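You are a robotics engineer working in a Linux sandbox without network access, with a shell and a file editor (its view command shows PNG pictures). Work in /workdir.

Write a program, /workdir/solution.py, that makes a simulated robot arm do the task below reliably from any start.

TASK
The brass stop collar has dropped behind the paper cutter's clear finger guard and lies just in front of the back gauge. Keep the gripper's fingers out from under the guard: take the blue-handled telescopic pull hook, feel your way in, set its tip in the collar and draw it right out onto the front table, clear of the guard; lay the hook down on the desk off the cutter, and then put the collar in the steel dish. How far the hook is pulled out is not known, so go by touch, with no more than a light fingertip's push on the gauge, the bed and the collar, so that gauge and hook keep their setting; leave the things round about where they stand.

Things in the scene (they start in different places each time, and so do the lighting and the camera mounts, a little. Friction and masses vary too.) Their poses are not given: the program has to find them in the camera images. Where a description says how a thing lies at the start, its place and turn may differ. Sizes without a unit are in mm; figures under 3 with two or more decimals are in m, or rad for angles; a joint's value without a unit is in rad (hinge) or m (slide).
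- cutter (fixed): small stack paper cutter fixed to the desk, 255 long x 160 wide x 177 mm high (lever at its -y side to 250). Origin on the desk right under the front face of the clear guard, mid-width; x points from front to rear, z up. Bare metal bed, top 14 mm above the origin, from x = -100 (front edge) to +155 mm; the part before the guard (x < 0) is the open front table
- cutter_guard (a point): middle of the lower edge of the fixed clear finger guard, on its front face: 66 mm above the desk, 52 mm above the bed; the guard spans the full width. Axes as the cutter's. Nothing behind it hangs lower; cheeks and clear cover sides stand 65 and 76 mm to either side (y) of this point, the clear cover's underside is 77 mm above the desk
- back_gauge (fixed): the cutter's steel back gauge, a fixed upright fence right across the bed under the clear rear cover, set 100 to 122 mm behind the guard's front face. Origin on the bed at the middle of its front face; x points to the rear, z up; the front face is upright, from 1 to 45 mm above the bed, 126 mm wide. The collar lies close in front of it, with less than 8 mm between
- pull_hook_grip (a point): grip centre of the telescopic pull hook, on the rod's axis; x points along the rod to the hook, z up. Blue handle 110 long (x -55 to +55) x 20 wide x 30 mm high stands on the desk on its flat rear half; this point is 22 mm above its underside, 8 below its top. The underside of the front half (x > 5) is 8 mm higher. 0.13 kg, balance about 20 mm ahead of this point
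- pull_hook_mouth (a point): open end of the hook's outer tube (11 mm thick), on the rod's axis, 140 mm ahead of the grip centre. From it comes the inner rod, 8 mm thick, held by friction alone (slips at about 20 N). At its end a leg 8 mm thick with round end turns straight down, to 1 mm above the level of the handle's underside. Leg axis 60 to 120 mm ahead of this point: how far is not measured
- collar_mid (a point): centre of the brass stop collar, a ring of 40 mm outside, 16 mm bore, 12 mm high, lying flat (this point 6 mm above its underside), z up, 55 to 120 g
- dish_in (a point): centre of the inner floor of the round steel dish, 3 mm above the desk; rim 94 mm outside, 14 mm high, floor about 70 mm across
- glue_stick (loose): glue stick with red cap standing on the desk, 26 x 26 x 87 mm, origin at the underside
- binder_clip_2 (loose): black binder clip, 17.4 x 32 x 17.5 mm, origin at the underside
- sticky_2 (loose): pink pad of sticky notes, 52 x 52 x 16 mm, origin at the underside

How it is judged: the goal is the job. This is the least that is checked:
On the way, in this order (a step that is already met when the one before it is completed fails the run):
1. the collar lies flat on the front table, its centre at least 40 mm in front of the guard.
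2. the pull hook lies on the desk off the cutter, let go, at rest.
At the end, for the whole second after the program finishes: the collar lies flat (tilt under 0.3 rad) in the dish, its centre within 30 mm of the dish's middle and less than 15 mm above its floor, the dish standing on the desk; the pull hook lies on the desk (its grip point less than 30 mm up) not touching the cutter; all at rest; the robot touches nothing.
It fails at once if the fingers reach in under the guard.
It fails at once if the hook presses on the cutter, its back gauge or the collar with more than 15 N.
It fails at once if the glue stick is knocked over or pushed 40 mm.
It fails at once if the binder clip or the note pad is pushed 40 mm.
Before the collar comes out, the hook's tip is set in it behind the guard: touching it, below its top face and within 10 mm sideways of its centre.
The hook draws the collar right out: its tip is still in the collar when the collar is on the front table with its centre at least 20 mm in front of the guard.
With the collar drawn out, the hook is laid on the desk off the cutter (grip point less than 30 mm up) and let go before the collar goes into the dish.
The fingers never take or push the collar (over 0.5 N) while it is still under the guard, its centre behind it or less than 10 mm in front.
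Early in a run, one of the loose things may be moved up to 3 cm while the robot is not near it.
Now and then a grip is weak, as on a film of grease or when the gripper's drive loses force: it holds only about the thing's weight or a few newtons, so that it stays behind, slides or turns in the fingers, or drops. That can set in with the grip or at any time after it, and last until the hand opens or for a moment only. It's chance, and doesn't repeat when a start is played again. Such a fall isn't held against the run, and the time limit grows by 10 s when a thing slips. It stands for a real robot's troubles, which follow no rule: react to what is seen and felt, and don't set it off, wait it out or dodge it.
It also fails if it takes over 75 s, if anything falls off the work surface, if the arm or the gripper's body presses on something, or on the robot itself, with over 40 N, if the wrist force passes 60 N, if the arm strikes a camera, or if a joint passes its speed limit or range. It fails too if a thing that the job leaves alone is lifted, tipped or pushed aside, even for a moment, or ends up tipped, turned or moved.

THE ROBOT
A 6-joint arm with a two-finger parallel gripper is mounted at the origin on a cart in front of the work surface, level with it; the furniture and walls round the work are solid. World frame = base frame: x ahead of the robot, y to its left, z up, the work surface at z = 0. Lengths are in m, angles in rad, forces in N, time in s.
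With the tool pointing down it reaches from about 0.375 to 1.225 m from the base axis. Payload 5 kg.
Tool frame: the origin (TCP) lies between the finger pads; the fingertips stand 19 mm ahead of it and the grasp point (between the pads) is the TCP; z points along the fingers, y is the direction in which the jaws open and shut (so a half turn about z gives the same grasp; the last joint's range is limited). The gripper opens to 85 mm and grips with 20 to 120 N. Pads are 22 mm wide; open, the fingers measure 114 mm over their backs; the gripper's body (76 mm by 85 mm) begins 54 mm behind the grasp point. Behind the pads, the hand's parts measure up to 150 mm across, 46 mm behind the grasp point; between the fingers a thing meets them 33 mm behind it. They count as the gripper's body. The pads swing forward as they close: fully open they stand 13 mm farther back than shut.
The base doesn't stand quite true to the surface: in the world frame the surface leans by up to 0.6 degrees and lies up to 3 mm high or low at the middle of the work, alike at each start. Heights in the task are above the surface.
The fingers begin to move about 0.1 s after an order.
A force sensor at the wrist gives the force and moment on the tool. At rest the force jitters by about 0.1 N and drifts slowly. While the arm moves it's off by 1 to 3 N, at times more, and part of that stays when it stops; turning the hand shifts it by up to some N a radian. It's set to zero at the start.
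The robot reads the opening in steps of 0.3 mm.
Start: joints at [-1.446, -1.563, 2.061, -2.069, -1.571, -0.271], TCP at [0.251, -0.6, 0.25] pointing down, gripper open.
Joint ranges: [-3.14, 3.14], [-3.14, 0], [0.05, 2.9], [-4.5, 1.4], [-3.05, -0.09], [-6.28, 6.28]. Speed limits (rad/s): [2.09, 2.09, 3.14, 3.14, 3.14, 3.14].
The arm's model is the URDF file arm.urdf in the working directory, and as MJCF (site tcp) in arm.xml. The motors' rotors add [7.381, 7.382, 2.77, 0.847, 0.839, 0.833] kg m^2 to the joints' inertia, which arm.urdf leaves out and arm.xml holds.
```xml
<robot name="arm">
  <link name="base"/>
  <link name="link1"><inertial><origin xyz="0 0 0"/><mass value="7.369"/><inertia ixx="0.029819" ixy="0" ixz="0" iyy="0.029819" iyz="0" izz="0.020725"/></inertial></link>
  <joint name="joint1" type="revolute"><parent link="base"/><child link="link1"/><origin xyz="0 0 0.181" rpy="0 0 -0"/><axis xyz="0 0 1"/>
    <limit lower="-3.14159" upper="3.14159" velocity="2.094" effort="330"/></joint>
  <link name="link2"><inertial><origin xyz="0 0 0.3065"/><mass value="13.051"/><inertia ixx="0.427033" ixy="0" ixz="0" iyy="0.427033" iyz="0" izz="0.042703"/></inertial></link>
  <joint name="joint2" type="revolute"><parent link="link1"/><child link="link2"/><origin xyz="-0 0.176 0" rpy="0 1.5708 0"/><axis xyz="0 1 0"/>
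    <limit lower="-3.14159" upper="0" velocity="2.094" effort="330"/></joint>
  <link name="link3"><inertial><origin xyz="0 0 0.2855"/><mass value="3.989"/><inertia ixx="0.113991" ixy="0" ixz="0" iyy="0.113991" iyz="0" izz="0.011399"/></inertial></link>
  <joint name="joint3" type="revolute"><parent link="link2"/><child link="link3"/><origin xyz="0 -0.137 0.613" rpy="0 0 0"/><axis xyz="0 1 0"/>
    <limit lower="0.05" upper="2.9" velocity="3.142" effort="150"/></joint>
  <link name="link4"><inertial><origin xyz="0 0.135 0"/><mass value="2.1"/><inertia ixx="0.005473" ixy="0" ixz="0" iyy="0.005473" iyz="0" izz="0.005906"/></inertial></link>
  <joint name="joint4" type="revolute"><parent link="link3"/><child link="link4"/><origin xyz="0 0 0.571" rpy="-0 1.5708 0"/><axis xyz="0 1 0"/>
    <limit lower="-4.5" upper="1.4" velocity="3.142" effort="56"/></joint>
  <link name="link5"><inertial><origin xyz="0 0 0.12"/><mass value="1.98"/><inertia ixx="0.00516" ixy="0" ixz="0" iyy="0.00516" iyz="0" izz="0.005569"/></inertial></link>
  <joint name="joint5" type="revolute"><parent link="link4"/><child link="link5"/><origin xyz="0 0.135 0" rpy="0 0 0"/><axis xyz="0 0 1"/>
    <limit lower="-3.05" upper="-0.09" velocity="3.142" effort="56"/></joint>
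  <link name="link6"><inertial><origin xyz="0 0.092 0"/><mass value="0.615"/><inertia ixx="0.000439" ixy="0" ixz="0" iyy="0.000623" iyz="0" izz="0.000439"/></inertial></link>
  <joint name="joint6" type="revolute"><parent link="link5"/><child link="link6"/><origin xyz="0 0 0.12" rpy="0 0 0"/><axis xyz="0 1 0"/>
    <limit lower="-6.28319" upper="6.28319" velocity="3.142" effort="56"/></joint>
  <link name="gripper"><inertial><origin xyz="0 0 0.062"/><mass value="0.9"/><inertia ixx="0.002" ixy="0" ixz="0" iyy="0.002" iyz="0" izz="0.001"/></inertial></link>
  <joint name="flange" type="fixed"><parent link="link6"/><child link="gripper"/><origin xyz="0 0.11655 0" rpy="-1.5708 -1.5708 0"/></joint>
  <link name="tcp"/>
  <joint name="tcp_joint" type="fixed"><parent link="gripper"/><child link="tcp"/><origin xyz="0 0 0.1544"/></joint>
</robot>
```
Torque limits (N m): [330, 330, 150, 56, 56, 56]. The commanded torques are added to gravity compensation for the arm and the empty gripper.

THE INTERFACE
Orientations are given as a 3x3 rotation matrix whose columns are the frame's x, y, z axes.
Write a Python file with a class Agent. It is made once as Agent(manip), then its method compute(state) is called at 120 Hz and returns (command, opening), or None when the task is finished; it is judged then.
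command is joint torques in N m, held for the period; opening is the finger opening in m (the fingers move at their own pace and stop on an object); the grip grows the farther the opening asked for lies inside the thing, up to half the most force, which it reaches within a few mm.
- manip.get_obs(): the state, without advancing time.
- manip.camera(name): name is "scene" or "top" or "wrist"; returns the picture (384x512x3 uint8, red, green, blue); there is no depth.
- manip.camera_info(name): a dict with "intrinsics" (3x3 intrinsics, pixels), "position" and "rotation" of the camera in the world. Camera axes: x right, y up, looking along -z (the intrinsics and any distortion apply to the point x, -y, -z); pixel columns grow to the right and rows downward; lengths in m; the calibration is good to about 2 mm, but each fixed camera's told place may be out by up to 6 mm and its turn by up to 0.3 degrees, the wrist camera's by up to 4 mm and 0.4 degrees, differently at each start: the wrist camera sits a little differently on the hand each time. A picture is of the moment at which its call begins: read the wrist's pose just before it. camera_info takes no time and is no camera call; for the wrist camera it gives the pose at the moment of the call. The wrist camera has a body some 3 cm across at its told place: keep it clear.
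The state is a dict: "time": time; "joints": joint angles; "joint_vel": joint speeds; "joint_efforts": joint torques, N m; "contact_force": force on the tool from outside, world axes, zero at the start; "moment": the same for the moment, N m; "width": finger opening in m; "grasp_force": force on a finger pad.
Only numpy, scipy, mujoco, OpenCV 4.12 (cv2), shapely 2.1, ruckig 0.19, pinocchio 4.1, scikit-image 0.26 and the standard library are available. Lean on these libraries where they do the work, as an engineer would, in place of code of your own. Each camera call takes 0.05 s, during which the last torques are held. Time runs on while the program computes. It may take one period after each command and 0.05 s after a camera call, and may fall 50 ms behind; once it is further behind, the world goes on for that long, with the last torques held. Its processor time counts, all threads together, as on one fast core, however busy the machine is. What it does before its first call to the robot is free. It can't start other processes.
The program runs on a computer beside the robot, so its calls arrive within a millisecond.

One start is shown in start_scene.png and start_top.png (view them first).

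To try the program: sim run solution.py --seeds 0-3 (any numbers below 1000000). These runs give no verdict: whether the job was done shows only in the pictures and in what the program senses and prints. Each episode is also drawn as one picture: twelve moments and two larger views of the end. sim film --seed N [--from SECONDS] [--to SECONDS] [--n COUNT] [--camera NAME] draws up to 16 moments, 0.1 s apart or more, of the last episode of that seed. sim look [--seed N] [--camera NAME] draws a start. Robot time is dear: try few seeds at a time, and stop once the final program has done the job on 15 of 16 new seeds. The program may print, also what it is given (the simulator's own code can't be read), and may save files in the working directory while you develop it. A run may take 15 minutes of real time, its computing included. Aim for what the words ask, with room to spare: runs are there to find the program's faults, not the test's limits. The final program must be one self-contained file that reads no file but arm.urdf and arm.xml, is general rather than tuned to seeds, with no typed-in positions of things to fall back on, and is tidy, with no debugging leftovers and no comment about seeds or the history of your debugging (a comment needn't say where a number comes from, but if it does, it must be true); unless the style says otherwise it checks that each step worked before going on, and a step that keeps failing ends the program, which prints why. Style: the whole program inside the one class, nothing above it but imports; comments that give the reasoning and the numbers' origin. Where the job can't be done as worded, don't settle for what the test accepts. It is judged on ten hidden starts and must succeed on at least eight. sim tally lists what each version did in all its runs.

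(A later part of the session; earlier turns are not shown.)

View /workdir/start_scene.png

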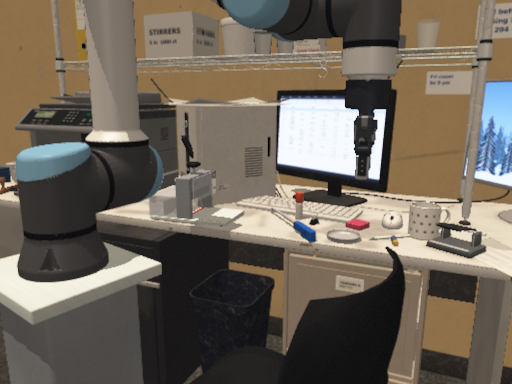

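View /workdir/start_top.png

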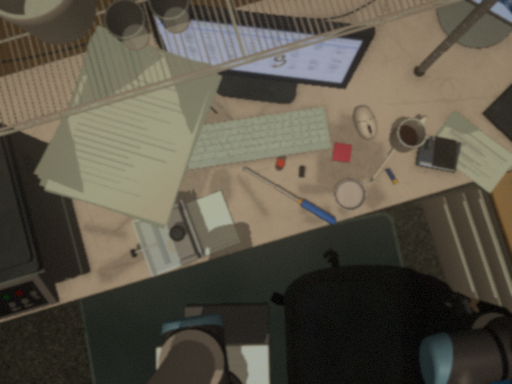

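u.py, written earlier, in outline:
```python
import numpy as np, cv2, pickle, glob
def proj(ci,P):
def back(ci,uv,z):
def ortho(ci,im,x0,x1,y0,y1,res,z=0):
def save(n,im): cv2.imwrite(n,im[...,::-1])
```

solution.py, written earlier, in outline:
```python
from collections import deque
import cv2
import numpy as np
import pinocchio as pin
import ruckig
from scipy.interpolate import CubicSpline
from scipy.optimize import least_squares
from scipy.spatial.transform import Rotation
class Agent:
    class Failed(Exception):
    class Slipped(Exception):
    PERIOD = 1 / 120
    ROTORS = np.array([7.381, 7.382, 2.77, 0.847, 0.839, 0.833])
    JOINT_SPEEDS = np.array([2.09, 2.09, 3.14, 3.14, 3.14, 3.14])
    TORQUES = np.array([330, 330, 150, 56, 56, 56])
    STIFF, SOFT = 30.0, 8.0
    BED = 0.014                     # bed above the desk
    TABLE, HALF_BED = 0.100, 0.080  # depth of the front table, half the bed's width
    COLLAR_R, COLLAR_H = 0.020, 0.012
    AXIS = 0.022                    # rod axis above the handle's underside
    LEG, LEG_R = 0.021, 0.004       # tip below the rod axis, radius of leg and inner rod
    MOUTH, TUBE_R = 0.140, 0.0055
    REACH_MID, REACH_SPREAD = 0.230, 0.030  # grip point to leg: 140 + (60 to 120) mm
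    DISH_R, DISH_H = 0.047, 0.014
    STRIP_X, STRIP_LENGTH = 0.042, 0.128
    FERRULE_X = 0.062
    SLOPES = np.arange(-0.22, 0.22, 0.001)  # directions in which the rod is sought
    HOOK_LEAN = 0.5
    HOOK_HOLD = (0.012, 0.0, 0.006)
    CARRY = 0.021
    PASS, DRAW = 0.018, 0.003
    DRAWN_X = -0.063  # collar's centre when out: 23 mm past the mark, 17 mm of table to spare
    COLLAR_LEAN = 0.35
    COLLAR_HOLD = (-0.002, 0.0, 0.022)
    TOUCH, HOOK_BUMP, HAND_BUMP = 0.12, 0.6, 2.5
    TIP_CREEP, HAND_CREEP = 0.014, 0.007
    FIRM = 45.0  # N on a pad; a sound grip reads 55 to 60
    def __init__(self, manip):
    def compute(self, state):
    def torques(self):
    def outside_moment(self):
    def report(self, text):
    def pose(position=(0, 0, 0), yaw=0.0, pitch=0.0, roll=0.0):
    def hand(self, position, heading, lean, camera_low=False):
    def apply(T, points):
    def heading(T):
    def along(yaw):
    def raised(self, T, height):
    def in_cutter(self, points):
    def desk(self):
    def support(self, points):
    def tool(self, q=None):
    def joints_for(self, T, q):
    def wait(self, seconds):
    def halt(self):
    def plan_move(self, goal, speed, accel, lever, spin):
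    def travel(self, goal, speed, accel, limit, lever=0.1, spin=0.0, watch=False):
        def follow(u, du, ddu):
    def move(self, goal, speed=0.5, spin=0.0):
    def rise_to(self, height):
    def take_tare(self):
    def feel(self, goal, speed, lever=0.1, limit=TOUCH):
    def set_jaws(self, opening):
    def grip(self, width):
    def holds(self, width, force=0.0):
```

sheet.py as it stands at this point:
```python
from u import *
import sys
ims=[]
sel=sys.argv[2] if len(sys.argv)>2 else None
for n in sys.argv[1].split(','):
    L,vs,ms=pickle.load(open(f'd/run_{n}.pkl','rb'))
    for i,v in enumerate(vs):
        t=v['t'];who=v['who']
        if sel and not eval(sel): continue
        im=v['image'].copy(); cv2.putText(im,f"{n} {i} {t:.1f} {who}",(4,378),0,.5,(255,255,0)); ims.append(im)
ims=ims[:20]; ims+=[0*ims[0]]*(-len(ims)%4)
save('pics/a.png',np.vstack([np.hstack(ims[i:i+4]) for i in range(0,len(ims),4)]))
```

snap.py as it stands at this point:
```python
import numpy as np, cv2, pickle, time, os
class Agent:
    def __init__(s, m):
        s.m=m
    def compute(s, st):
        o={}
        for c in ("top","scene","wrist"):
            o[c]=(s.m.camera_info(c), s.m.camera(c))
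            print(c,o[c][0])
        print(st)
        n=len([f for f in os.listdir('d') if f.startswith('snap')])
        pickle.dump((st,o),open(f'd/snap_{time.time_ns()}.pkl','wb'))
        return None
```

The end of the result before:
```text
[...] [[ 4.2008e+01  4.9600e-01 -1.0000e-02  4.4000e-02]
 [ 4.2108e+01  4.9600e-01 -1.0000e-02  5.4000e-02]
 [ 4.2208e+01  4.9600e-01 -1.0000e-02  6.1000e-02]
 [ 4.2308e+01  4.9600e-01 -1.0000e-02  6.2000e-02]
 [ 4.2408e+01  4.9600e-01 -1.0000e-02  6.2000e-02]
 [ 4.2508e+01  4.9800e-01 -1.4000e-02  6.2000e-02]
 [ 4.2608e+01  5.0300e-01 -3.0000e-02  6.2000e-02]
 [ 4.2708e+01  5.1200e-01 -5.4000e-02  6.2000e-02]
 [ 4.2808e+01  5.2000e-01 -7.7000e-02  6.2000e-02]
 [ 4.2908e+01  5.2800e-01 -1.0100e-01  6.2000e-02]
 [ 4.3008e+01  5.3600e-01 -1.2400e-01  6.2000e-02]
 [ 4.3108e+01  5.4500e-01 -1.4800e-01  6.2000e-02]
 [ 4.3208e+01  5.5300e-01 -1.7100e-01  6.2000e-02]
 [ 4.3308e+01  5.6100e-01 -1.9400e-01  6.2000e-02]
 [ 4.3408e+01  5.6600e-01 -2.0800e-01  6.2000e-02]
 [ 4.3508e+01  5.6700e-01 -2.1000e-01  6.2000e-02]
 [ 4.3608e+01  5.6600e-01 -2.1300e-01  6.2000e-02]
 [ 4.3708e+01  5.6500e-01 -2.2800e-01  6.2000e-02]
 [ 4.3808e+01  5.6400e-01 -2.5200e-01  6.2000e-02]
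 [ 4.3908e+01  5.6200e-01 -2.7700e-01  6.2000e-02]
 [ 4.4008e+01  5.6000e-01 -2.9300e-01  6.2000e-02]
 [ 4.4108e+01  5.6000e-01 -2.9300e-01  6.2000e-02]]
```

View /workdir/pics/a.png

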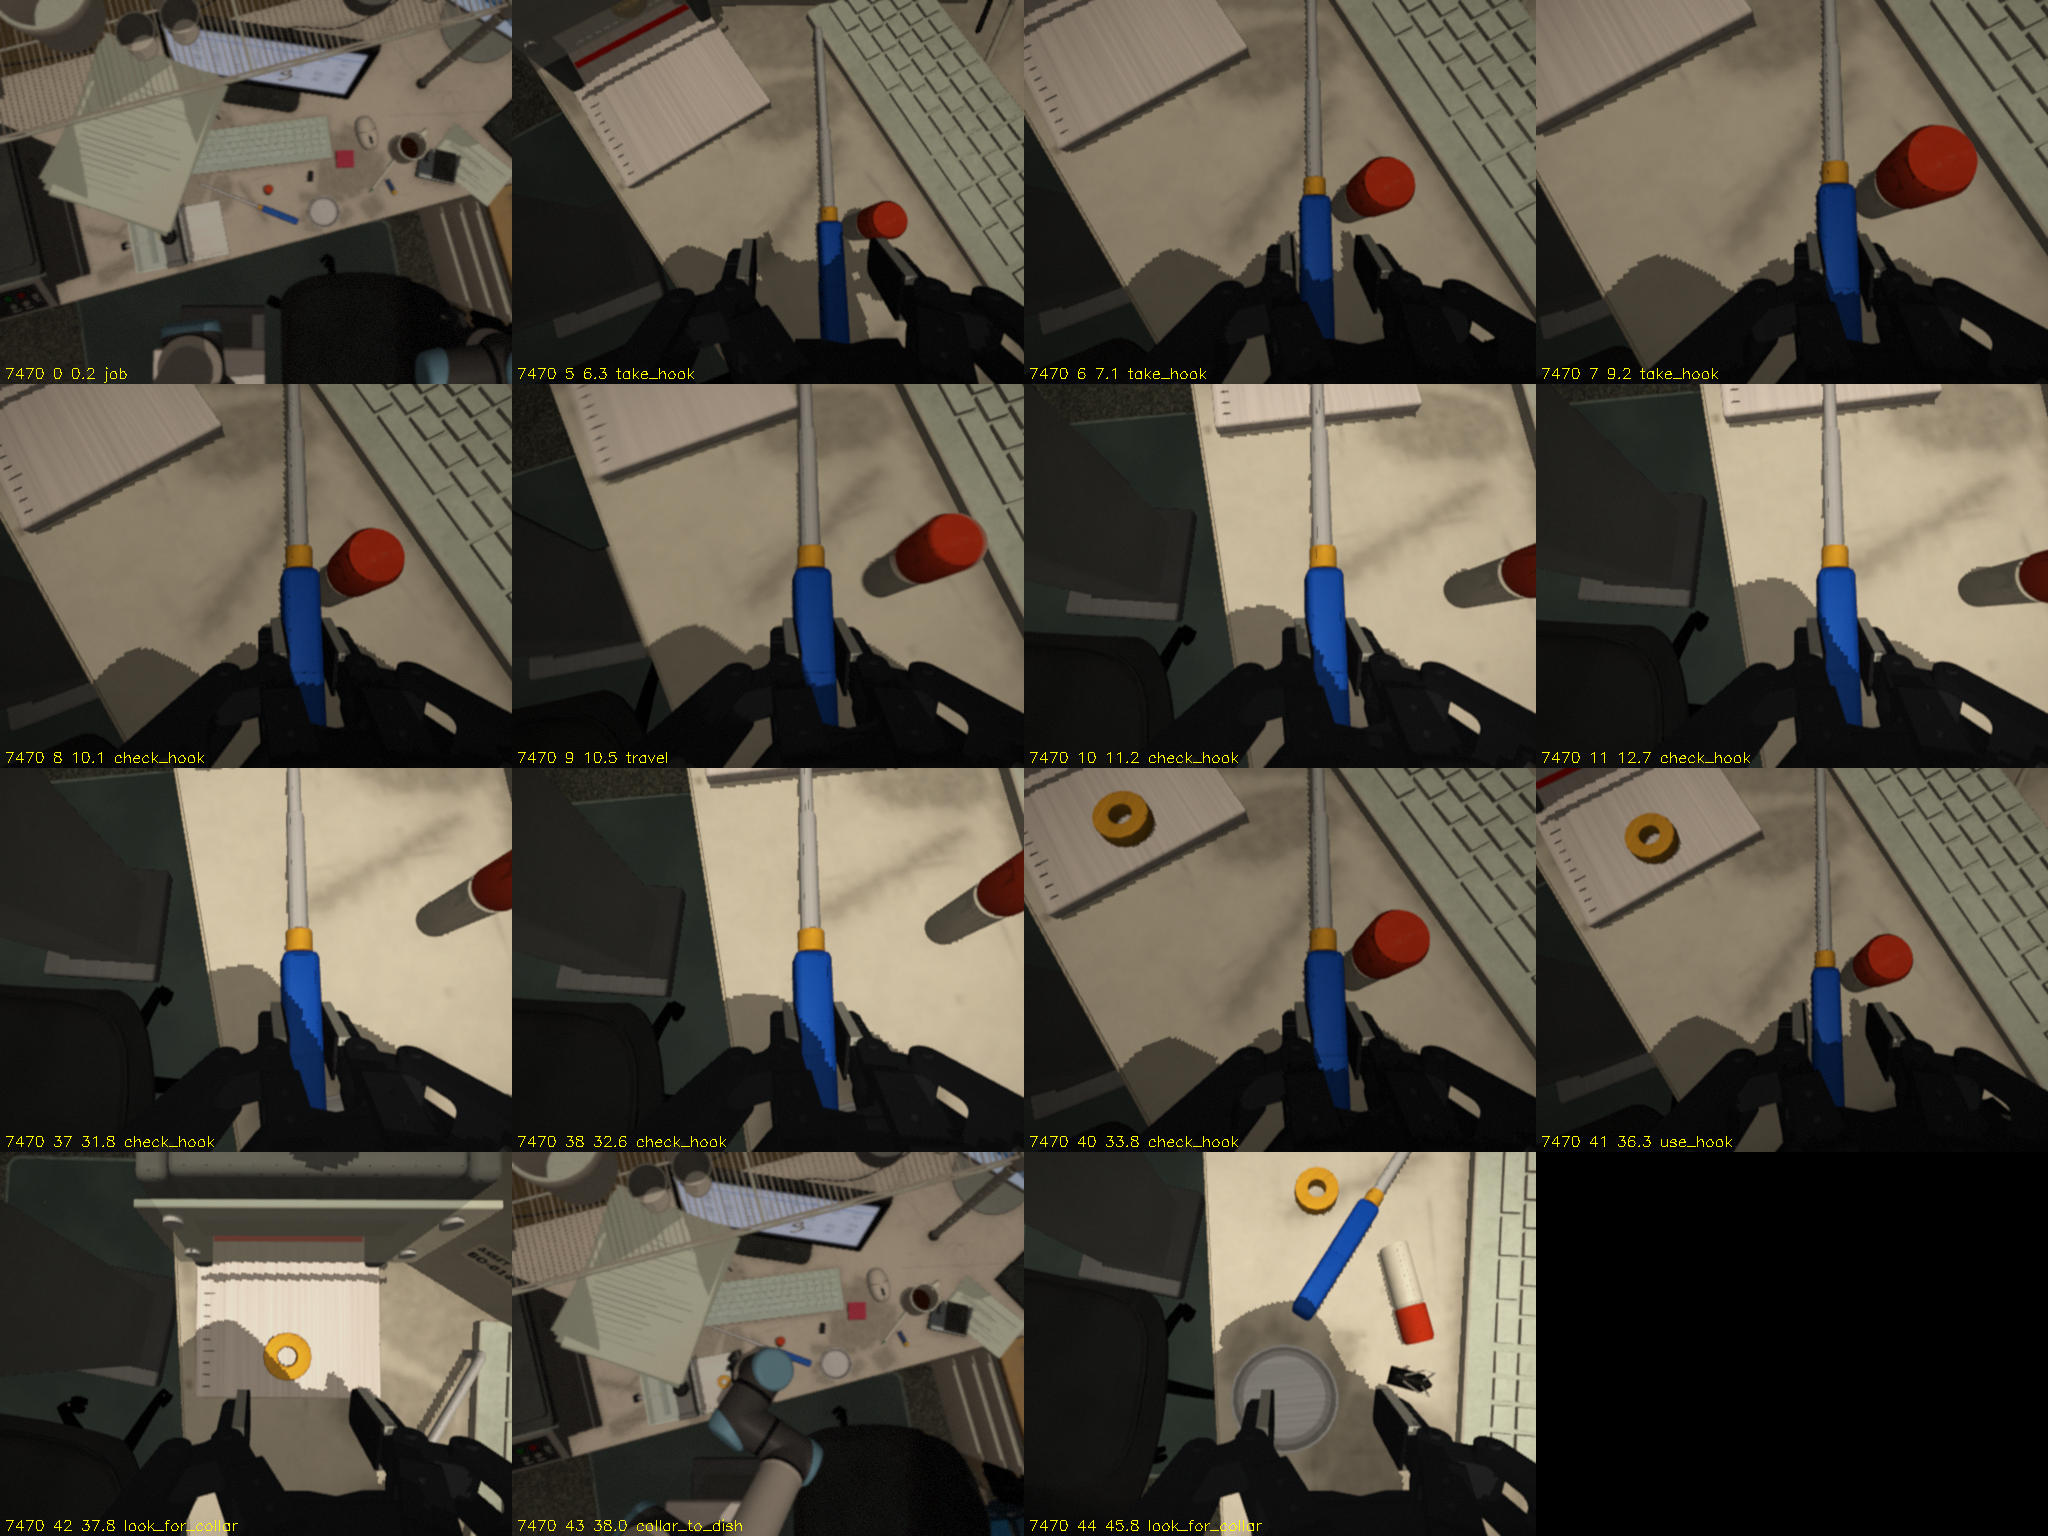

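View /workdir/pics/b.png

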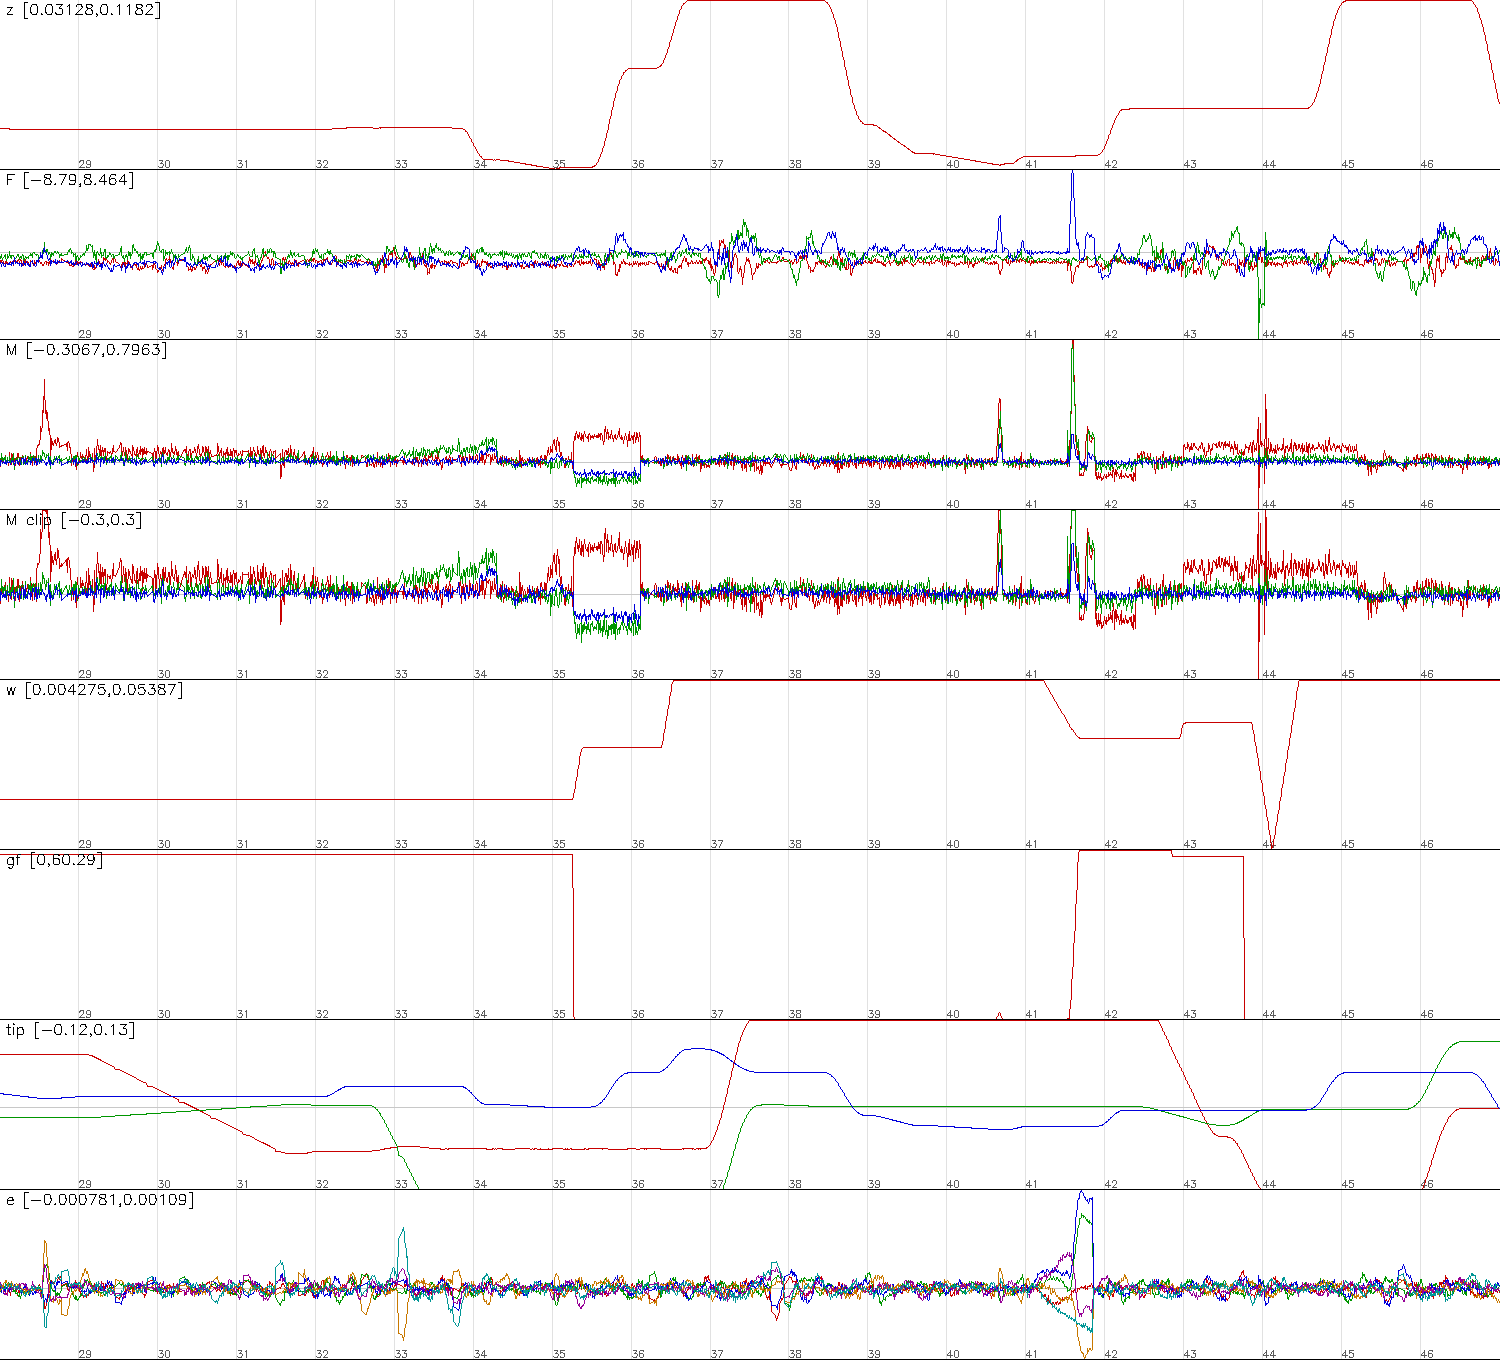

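```bash
cd /workdir; sed -i 's/for c in ("top","scene","wrist")/for c in ("top",)/; /print/d; s/snap_{/snap2_{/' snap.py; sim run snap.py --seeds 100-147 >/dev/null; cat > t6.py <<'E'
from u import *
from solution import Agent
np.set_printoptions(precision=3,suppress=True)
ims=[]
for f in sorted(glob.glob('d/snap2*')):
    st,o=pickle.load(open(f,'rb')); a=Agent(None); ci,im=o['top']; v=dict(ci,name='top',image=im.astype('f'))
    h=a.find_handle(v); d,sc=a.find_dish(v,h[:3,3],0.35,0.0025)
    r=a.excess(v,0,1);y=a.excess(v,1,2); g=[a.on_plane(v,b.mean(0),a.pose((0,0,.08))) for b in a.blobs((r>.25)&(y>0.03),25)]
    g=min(g,key=lambda p:np.linalg.norm(p[:2]-h[:2,3]))
    H=np.linalg.inv(h); print(h[:2,3],round(np.degrees(a.heading(h))),'glue',g[:2],a.apply(H,g)[:2],'dish',d[:2],a.apply(H,d)[:2],round(sc,2),'g-d',np.linalg.norm(g-d).round(3))
    ims.append(ortho(ci,im,0.36,0.74,-0.5,0.12,0.002))
save('pics/a.png',np.vstack([np.hstack(ims[i:i+6]) for i in range(0,48,6)]))
E
python t6.py
```

View /workdir/pics/a.png

```text
[ 0.524 -0.286] 64 glue [ 0.649 -0.214] [ 0.119 -0.082] dish [ 0.584 -0.361] [-0.042 -0.087] 0.76 g-d 0.16
[ 0.512 -0.297] 60 glue [ 0.638 -0.183] [ 0.161 -0.052] dish [ 0.582 -0.399] [-0.054 -0.112] 0.82 g-d 0.223
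[ 0.504 -0.308] 56 glue [ 0.629 -0.22 ] [ 0.143 -0.055] dish [ 0.569 -0.401] [-0.041 -0.105] 0.79 g-d 0.19
[ 0.512 -0.257] 55 glue [ 0.649 -0.216] [ 0.111 -0.089] dish [ 0.565 -0.38 ] [-0.071 -0.113] 0.84 g-d 0.184
[ 0.503 -0.297] 59 glue [ 0.64  -0.202] [ 0.151 -0.069] dish [ 0.563 -0.39 ] [-0.049 -0.099] 0.86 g-d 0.202
[ 0.51  -0.295] 59 glue [ 0.645 -0.21 ] [ 0.143 -0.071] dish [ 0.595 -0.367] [-0.018 -0.11 ] 0.92 g-d 0.166
[ 0.502 -0.286] 54 glue [ 0.645 -0.163] [ 0.184 -0.043] dish [ 0.594 -0.371] [-0.014 -0.125] 0.75 g-d 0.215
[ 0.503 -0.318] 63 glue [ 0.649 -0.157] [ 0.209 -0.058] dish [ 0.573 -0.426] [-0.065 -0.111] 0.61 g-d 0.279
[ 0.51  -0.317] 56 glue [ 0.655 -0.199] [ 0.179 -0.054] dish [ 0.58  -0.409] [-0.038 -0.11 ] 0.69 g-d 0.224
[ 0.512 -0.316] 62 glue [ 0.636 -0.196] [ 0.165 -0.053] dish [ 0.604 -0.359] [ 0.006 -0.102] 0.75 g-d 0.166
[ 0.494 -0.288] 60 glue [ 0.625 -0.156] [ 0.179 -0.049] dish [ 0.579 -0.348] [-0.01  -0.104] 0.67 g-d 0.197
[ 0.504 -0.303] 62 glue [ 0.644 -0.199] [ 0.158 -0.075] dish [ 0.596 -0.348] [ 0.003 -0.103] 0.75 g-d 0.157
[ 0.515 -0.229] 66 glue [ 0.637 -0.183] [ 0.091 -0.093] dish [ 0.598 -0.351] [-0.078 -0.125] 0.76 g-d 0.172
[ 0.513 -0.308] 61 glue [ 0.639 -0.212] [ 0.145 -0.063] dish [ 0.598 -0.383] [-0.024 -0.111] 0.87 g-d 0.176
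[ 0.504 -0.315] 63 glue [ 0.651 -0.19 ] [ 0.178 -0.074] dish [ 0.604 -0.37 ] [-0.004 -0.114] 0.78 g-d 0.186
[ 0.507 -0.313] 60 glue [ 0.653 -0.202] [ 0.169 -0.071] dish [ 0.587 -0.358] [ 0.001 -0.092] 0.9 g-d 0.169
[ 0.517 -0.264] 57 glue [ 0.639 -0.218] [ 0.105 -0.077] dish [ 0.562 -0.387] [-0.078 -0.104] 0.88 g-d 0.185
[ 0.5   -0.269] 63 glue [ 0.631 -0.209] [ 0.114 -0.089] dish [ 0.582 -0.334] [-0.02  -0.103] 0.42 g-d 0.135
[ 0.511 -0.295] 60 glue [ 0.626 -0.197] [ 0.142 -0.051] dish [ 0.579 -0.405] [-0.062 -0.113] 0.93 g-d 0.213
[ 0.506 -0.273] 59 glue [ 0.635 -0.204] [ 0.125 -0.074] dish [ 0.559 -0.383] [-0.067 -0.102] 0.52 g-d 0.195
[ 0.507 -0.316] 58 glue [ 0.624 -0.209] [ 0.153 -0.042] dish [ 0.579 -0.361] [ 0.001 -0.085] 0.82 g-d 0.159
[ 0.569 -0.209] 80 glue [ 0.641 -0.151] [ 0.069 -0.062] dish [ 0.564 -0.361] [-0.151 -0.021] 0.89 g-d 0.224
[ 0.508 -0.313] 59 glue [ 0.636 -0.229] [ 0.137 -0.068] dish [ 0.565 -0.398] [-0.044 -0.093] 0.72 g-d 0.183
[ 0.513 -0.311] 59 glue [ 0.646 -0.228] [ 0.139 -0.072] dish [ 0.59  -0.366] [-0.008 -0.095] 0.47 g-d 0.149
[ 0.529 -0.303] 60 glue [ 0.672 -0.207] [ 0.155 -0.075] dish [ 0.582 -0.425] [-0.08  -0.107] 0.77 g-d 0.236
[ 0.5   -0.286] 62 glue [ 0.66 -0.2 ] [ 0.151 -0.101] dish [ 0.57  -0.431] [-0.096 -0.13 ] 0.59 g-d 0.248
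[ 0.541 -0.285] 69 glue [ 0.641 -0.215] [ 0.101 -0.068] dish [ 0.566 -0.413] [-0.11  -0.069] 0.53 g-d 0.211
[ 0.516 -0.175] 62 glue [ 0.638 -0.132] [ 0.095 -0.088] dish [ 0.569 -0.308] [-0.093 -0.108] 0.68 g-d 0.189
[ 0.519 -0.252] 62 glue [ 0.639 -0.185] [ 0.116 -0.074] dish [ 0.589 -0.38 ] [-0.079 -0.122] 0.79 g-d 0.201
[ 0.501 -0.288] 62 glue [ 0.626 -0.165] [ 0.167 -0.052] dish [ 0.594 -0.333] [ 0.004 -0.103] 0.88 g-d 0.171
[ 0.515 -0.304] 59 glue [ 0.641 -0.185] [ 0.166 -0.047] dish [ 0.568 -0.401] [-0.057 -0.095] 0.66 g-d 0.228
[ 0.514 -0.312] 55 glue [ 0.651 -0.192] [ 0.177 -0.045] dish [ 0.591 -0.347] [ 0.015 -0.084] 0.92 g-d 0.166
[ 0.513 -0.271] 57 glue [ 0.664 -0.22 ] [ 0.126 -0.099] dish [ 0.585 -0.349] [-0.025 -0.103] 0.57 g-d 0.151
[ 0.523 -0.307] 57 glue [ 0.663 -0.21 ] [ 0.157 -0.065] dish [ 0.598 -0.375] [-0.016 -0.1  ] 0.58 g-d 0.177
[ 0.505 -0.293] 59 glue [ 0.629 -0.2  ] [ 0.144 -0.058] dish [ 0.582 -0.39 ] [-0.043 -0.117] 0.88 g-d 0.196
[ 0.503 -0.277] 58 glue [ 0.646 -0.204] [ 0.138 -0.083] dish [ 0.578 -0.352] [-0.024 -0.103] 0.86 g-d 0.163
[ 0.51  -0.287] 60 glue [ 0.662 -0.203] [ 0.148 -0.091] dish [ 0.587 -0.384] [-0.046 -0.116] 0.82 g-d 0.196
[ 0.495 -0.3  ] 57 glue [ 0.649 -0.17 ] [ 0.192 -0.058] dish [ 0.605 -0.332] [ 0.033 -0.11 ] 0.8 g-d 0.168
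[ 0.507 -0.307] 57 glue [ 0.657 -0.178] [ 0.19  -0.055] dish [ 0.607 -0.379] [-0.006 -0.123] 0.83 g-d 0.207
[ 0.511 -0.309] 63 glue [ 0.651 -0.227] [ 0.137 -0.088] dish [ 0.591 -0.414] [-0.058 -0.119] 0.93 g-d 0.197
[ 0.501 -0.296] 56 glue [ 0.659 -0.195] [ 0.172 -0.075] dish [ 0.566 -0.418] [-0.065 -0.122] 0.54 g-d 0.242
[ 0.5   -0.281] 56 glue [ 0.649 -0.16 ] [ 0.183 -0.058] dish [ 0.565 -0.326] [-0.002 -0.079] 0.47 g-d 0.186
[ 0.514 -0.3  ] 59 glue [ 0.648 -0.156] [ 0.192 -0.041] dish [ 0.564 -0.397] [-0.058 -0.093] 0.68 g-d 0.255
[ 0.509 -0.278] 64 glue [ 0.653 -0.201] [ 0.133 -0.095] dish [ 0.572 -0.416] [-0.096 -0.117] 0.43 g-d 0.23
[ 0.496 -0.317] 57 glue [ 0.653 -0.201] [ 0.183 -0.067] dish [ 0.571 -0.385] [-0.015 -0.1  ] 0.93 g-d 0.201
[ 0.505 -0.28 ] 59 glue [ 0.641 -0.187] [ 0.15  -0.069] dish [ 0.603 -0.353] [-0.012 -0.121] 0.73 g-d 0.171
[ 0.515 -0.311] 60 glue [ 0.662 -0.193] [ 0.175 -0.07 ] dish [ 0.585 -0.388] [-0.033 -0.099] 0.76 g-d 0.21
[ 0.499 -0.32 ] 64 glue [ 0.658 -0.203] [ 0.175 -0.091] dish [ 0.574 -0.425] [-0.061 -0.114] 0.75 g-d 0.237
```

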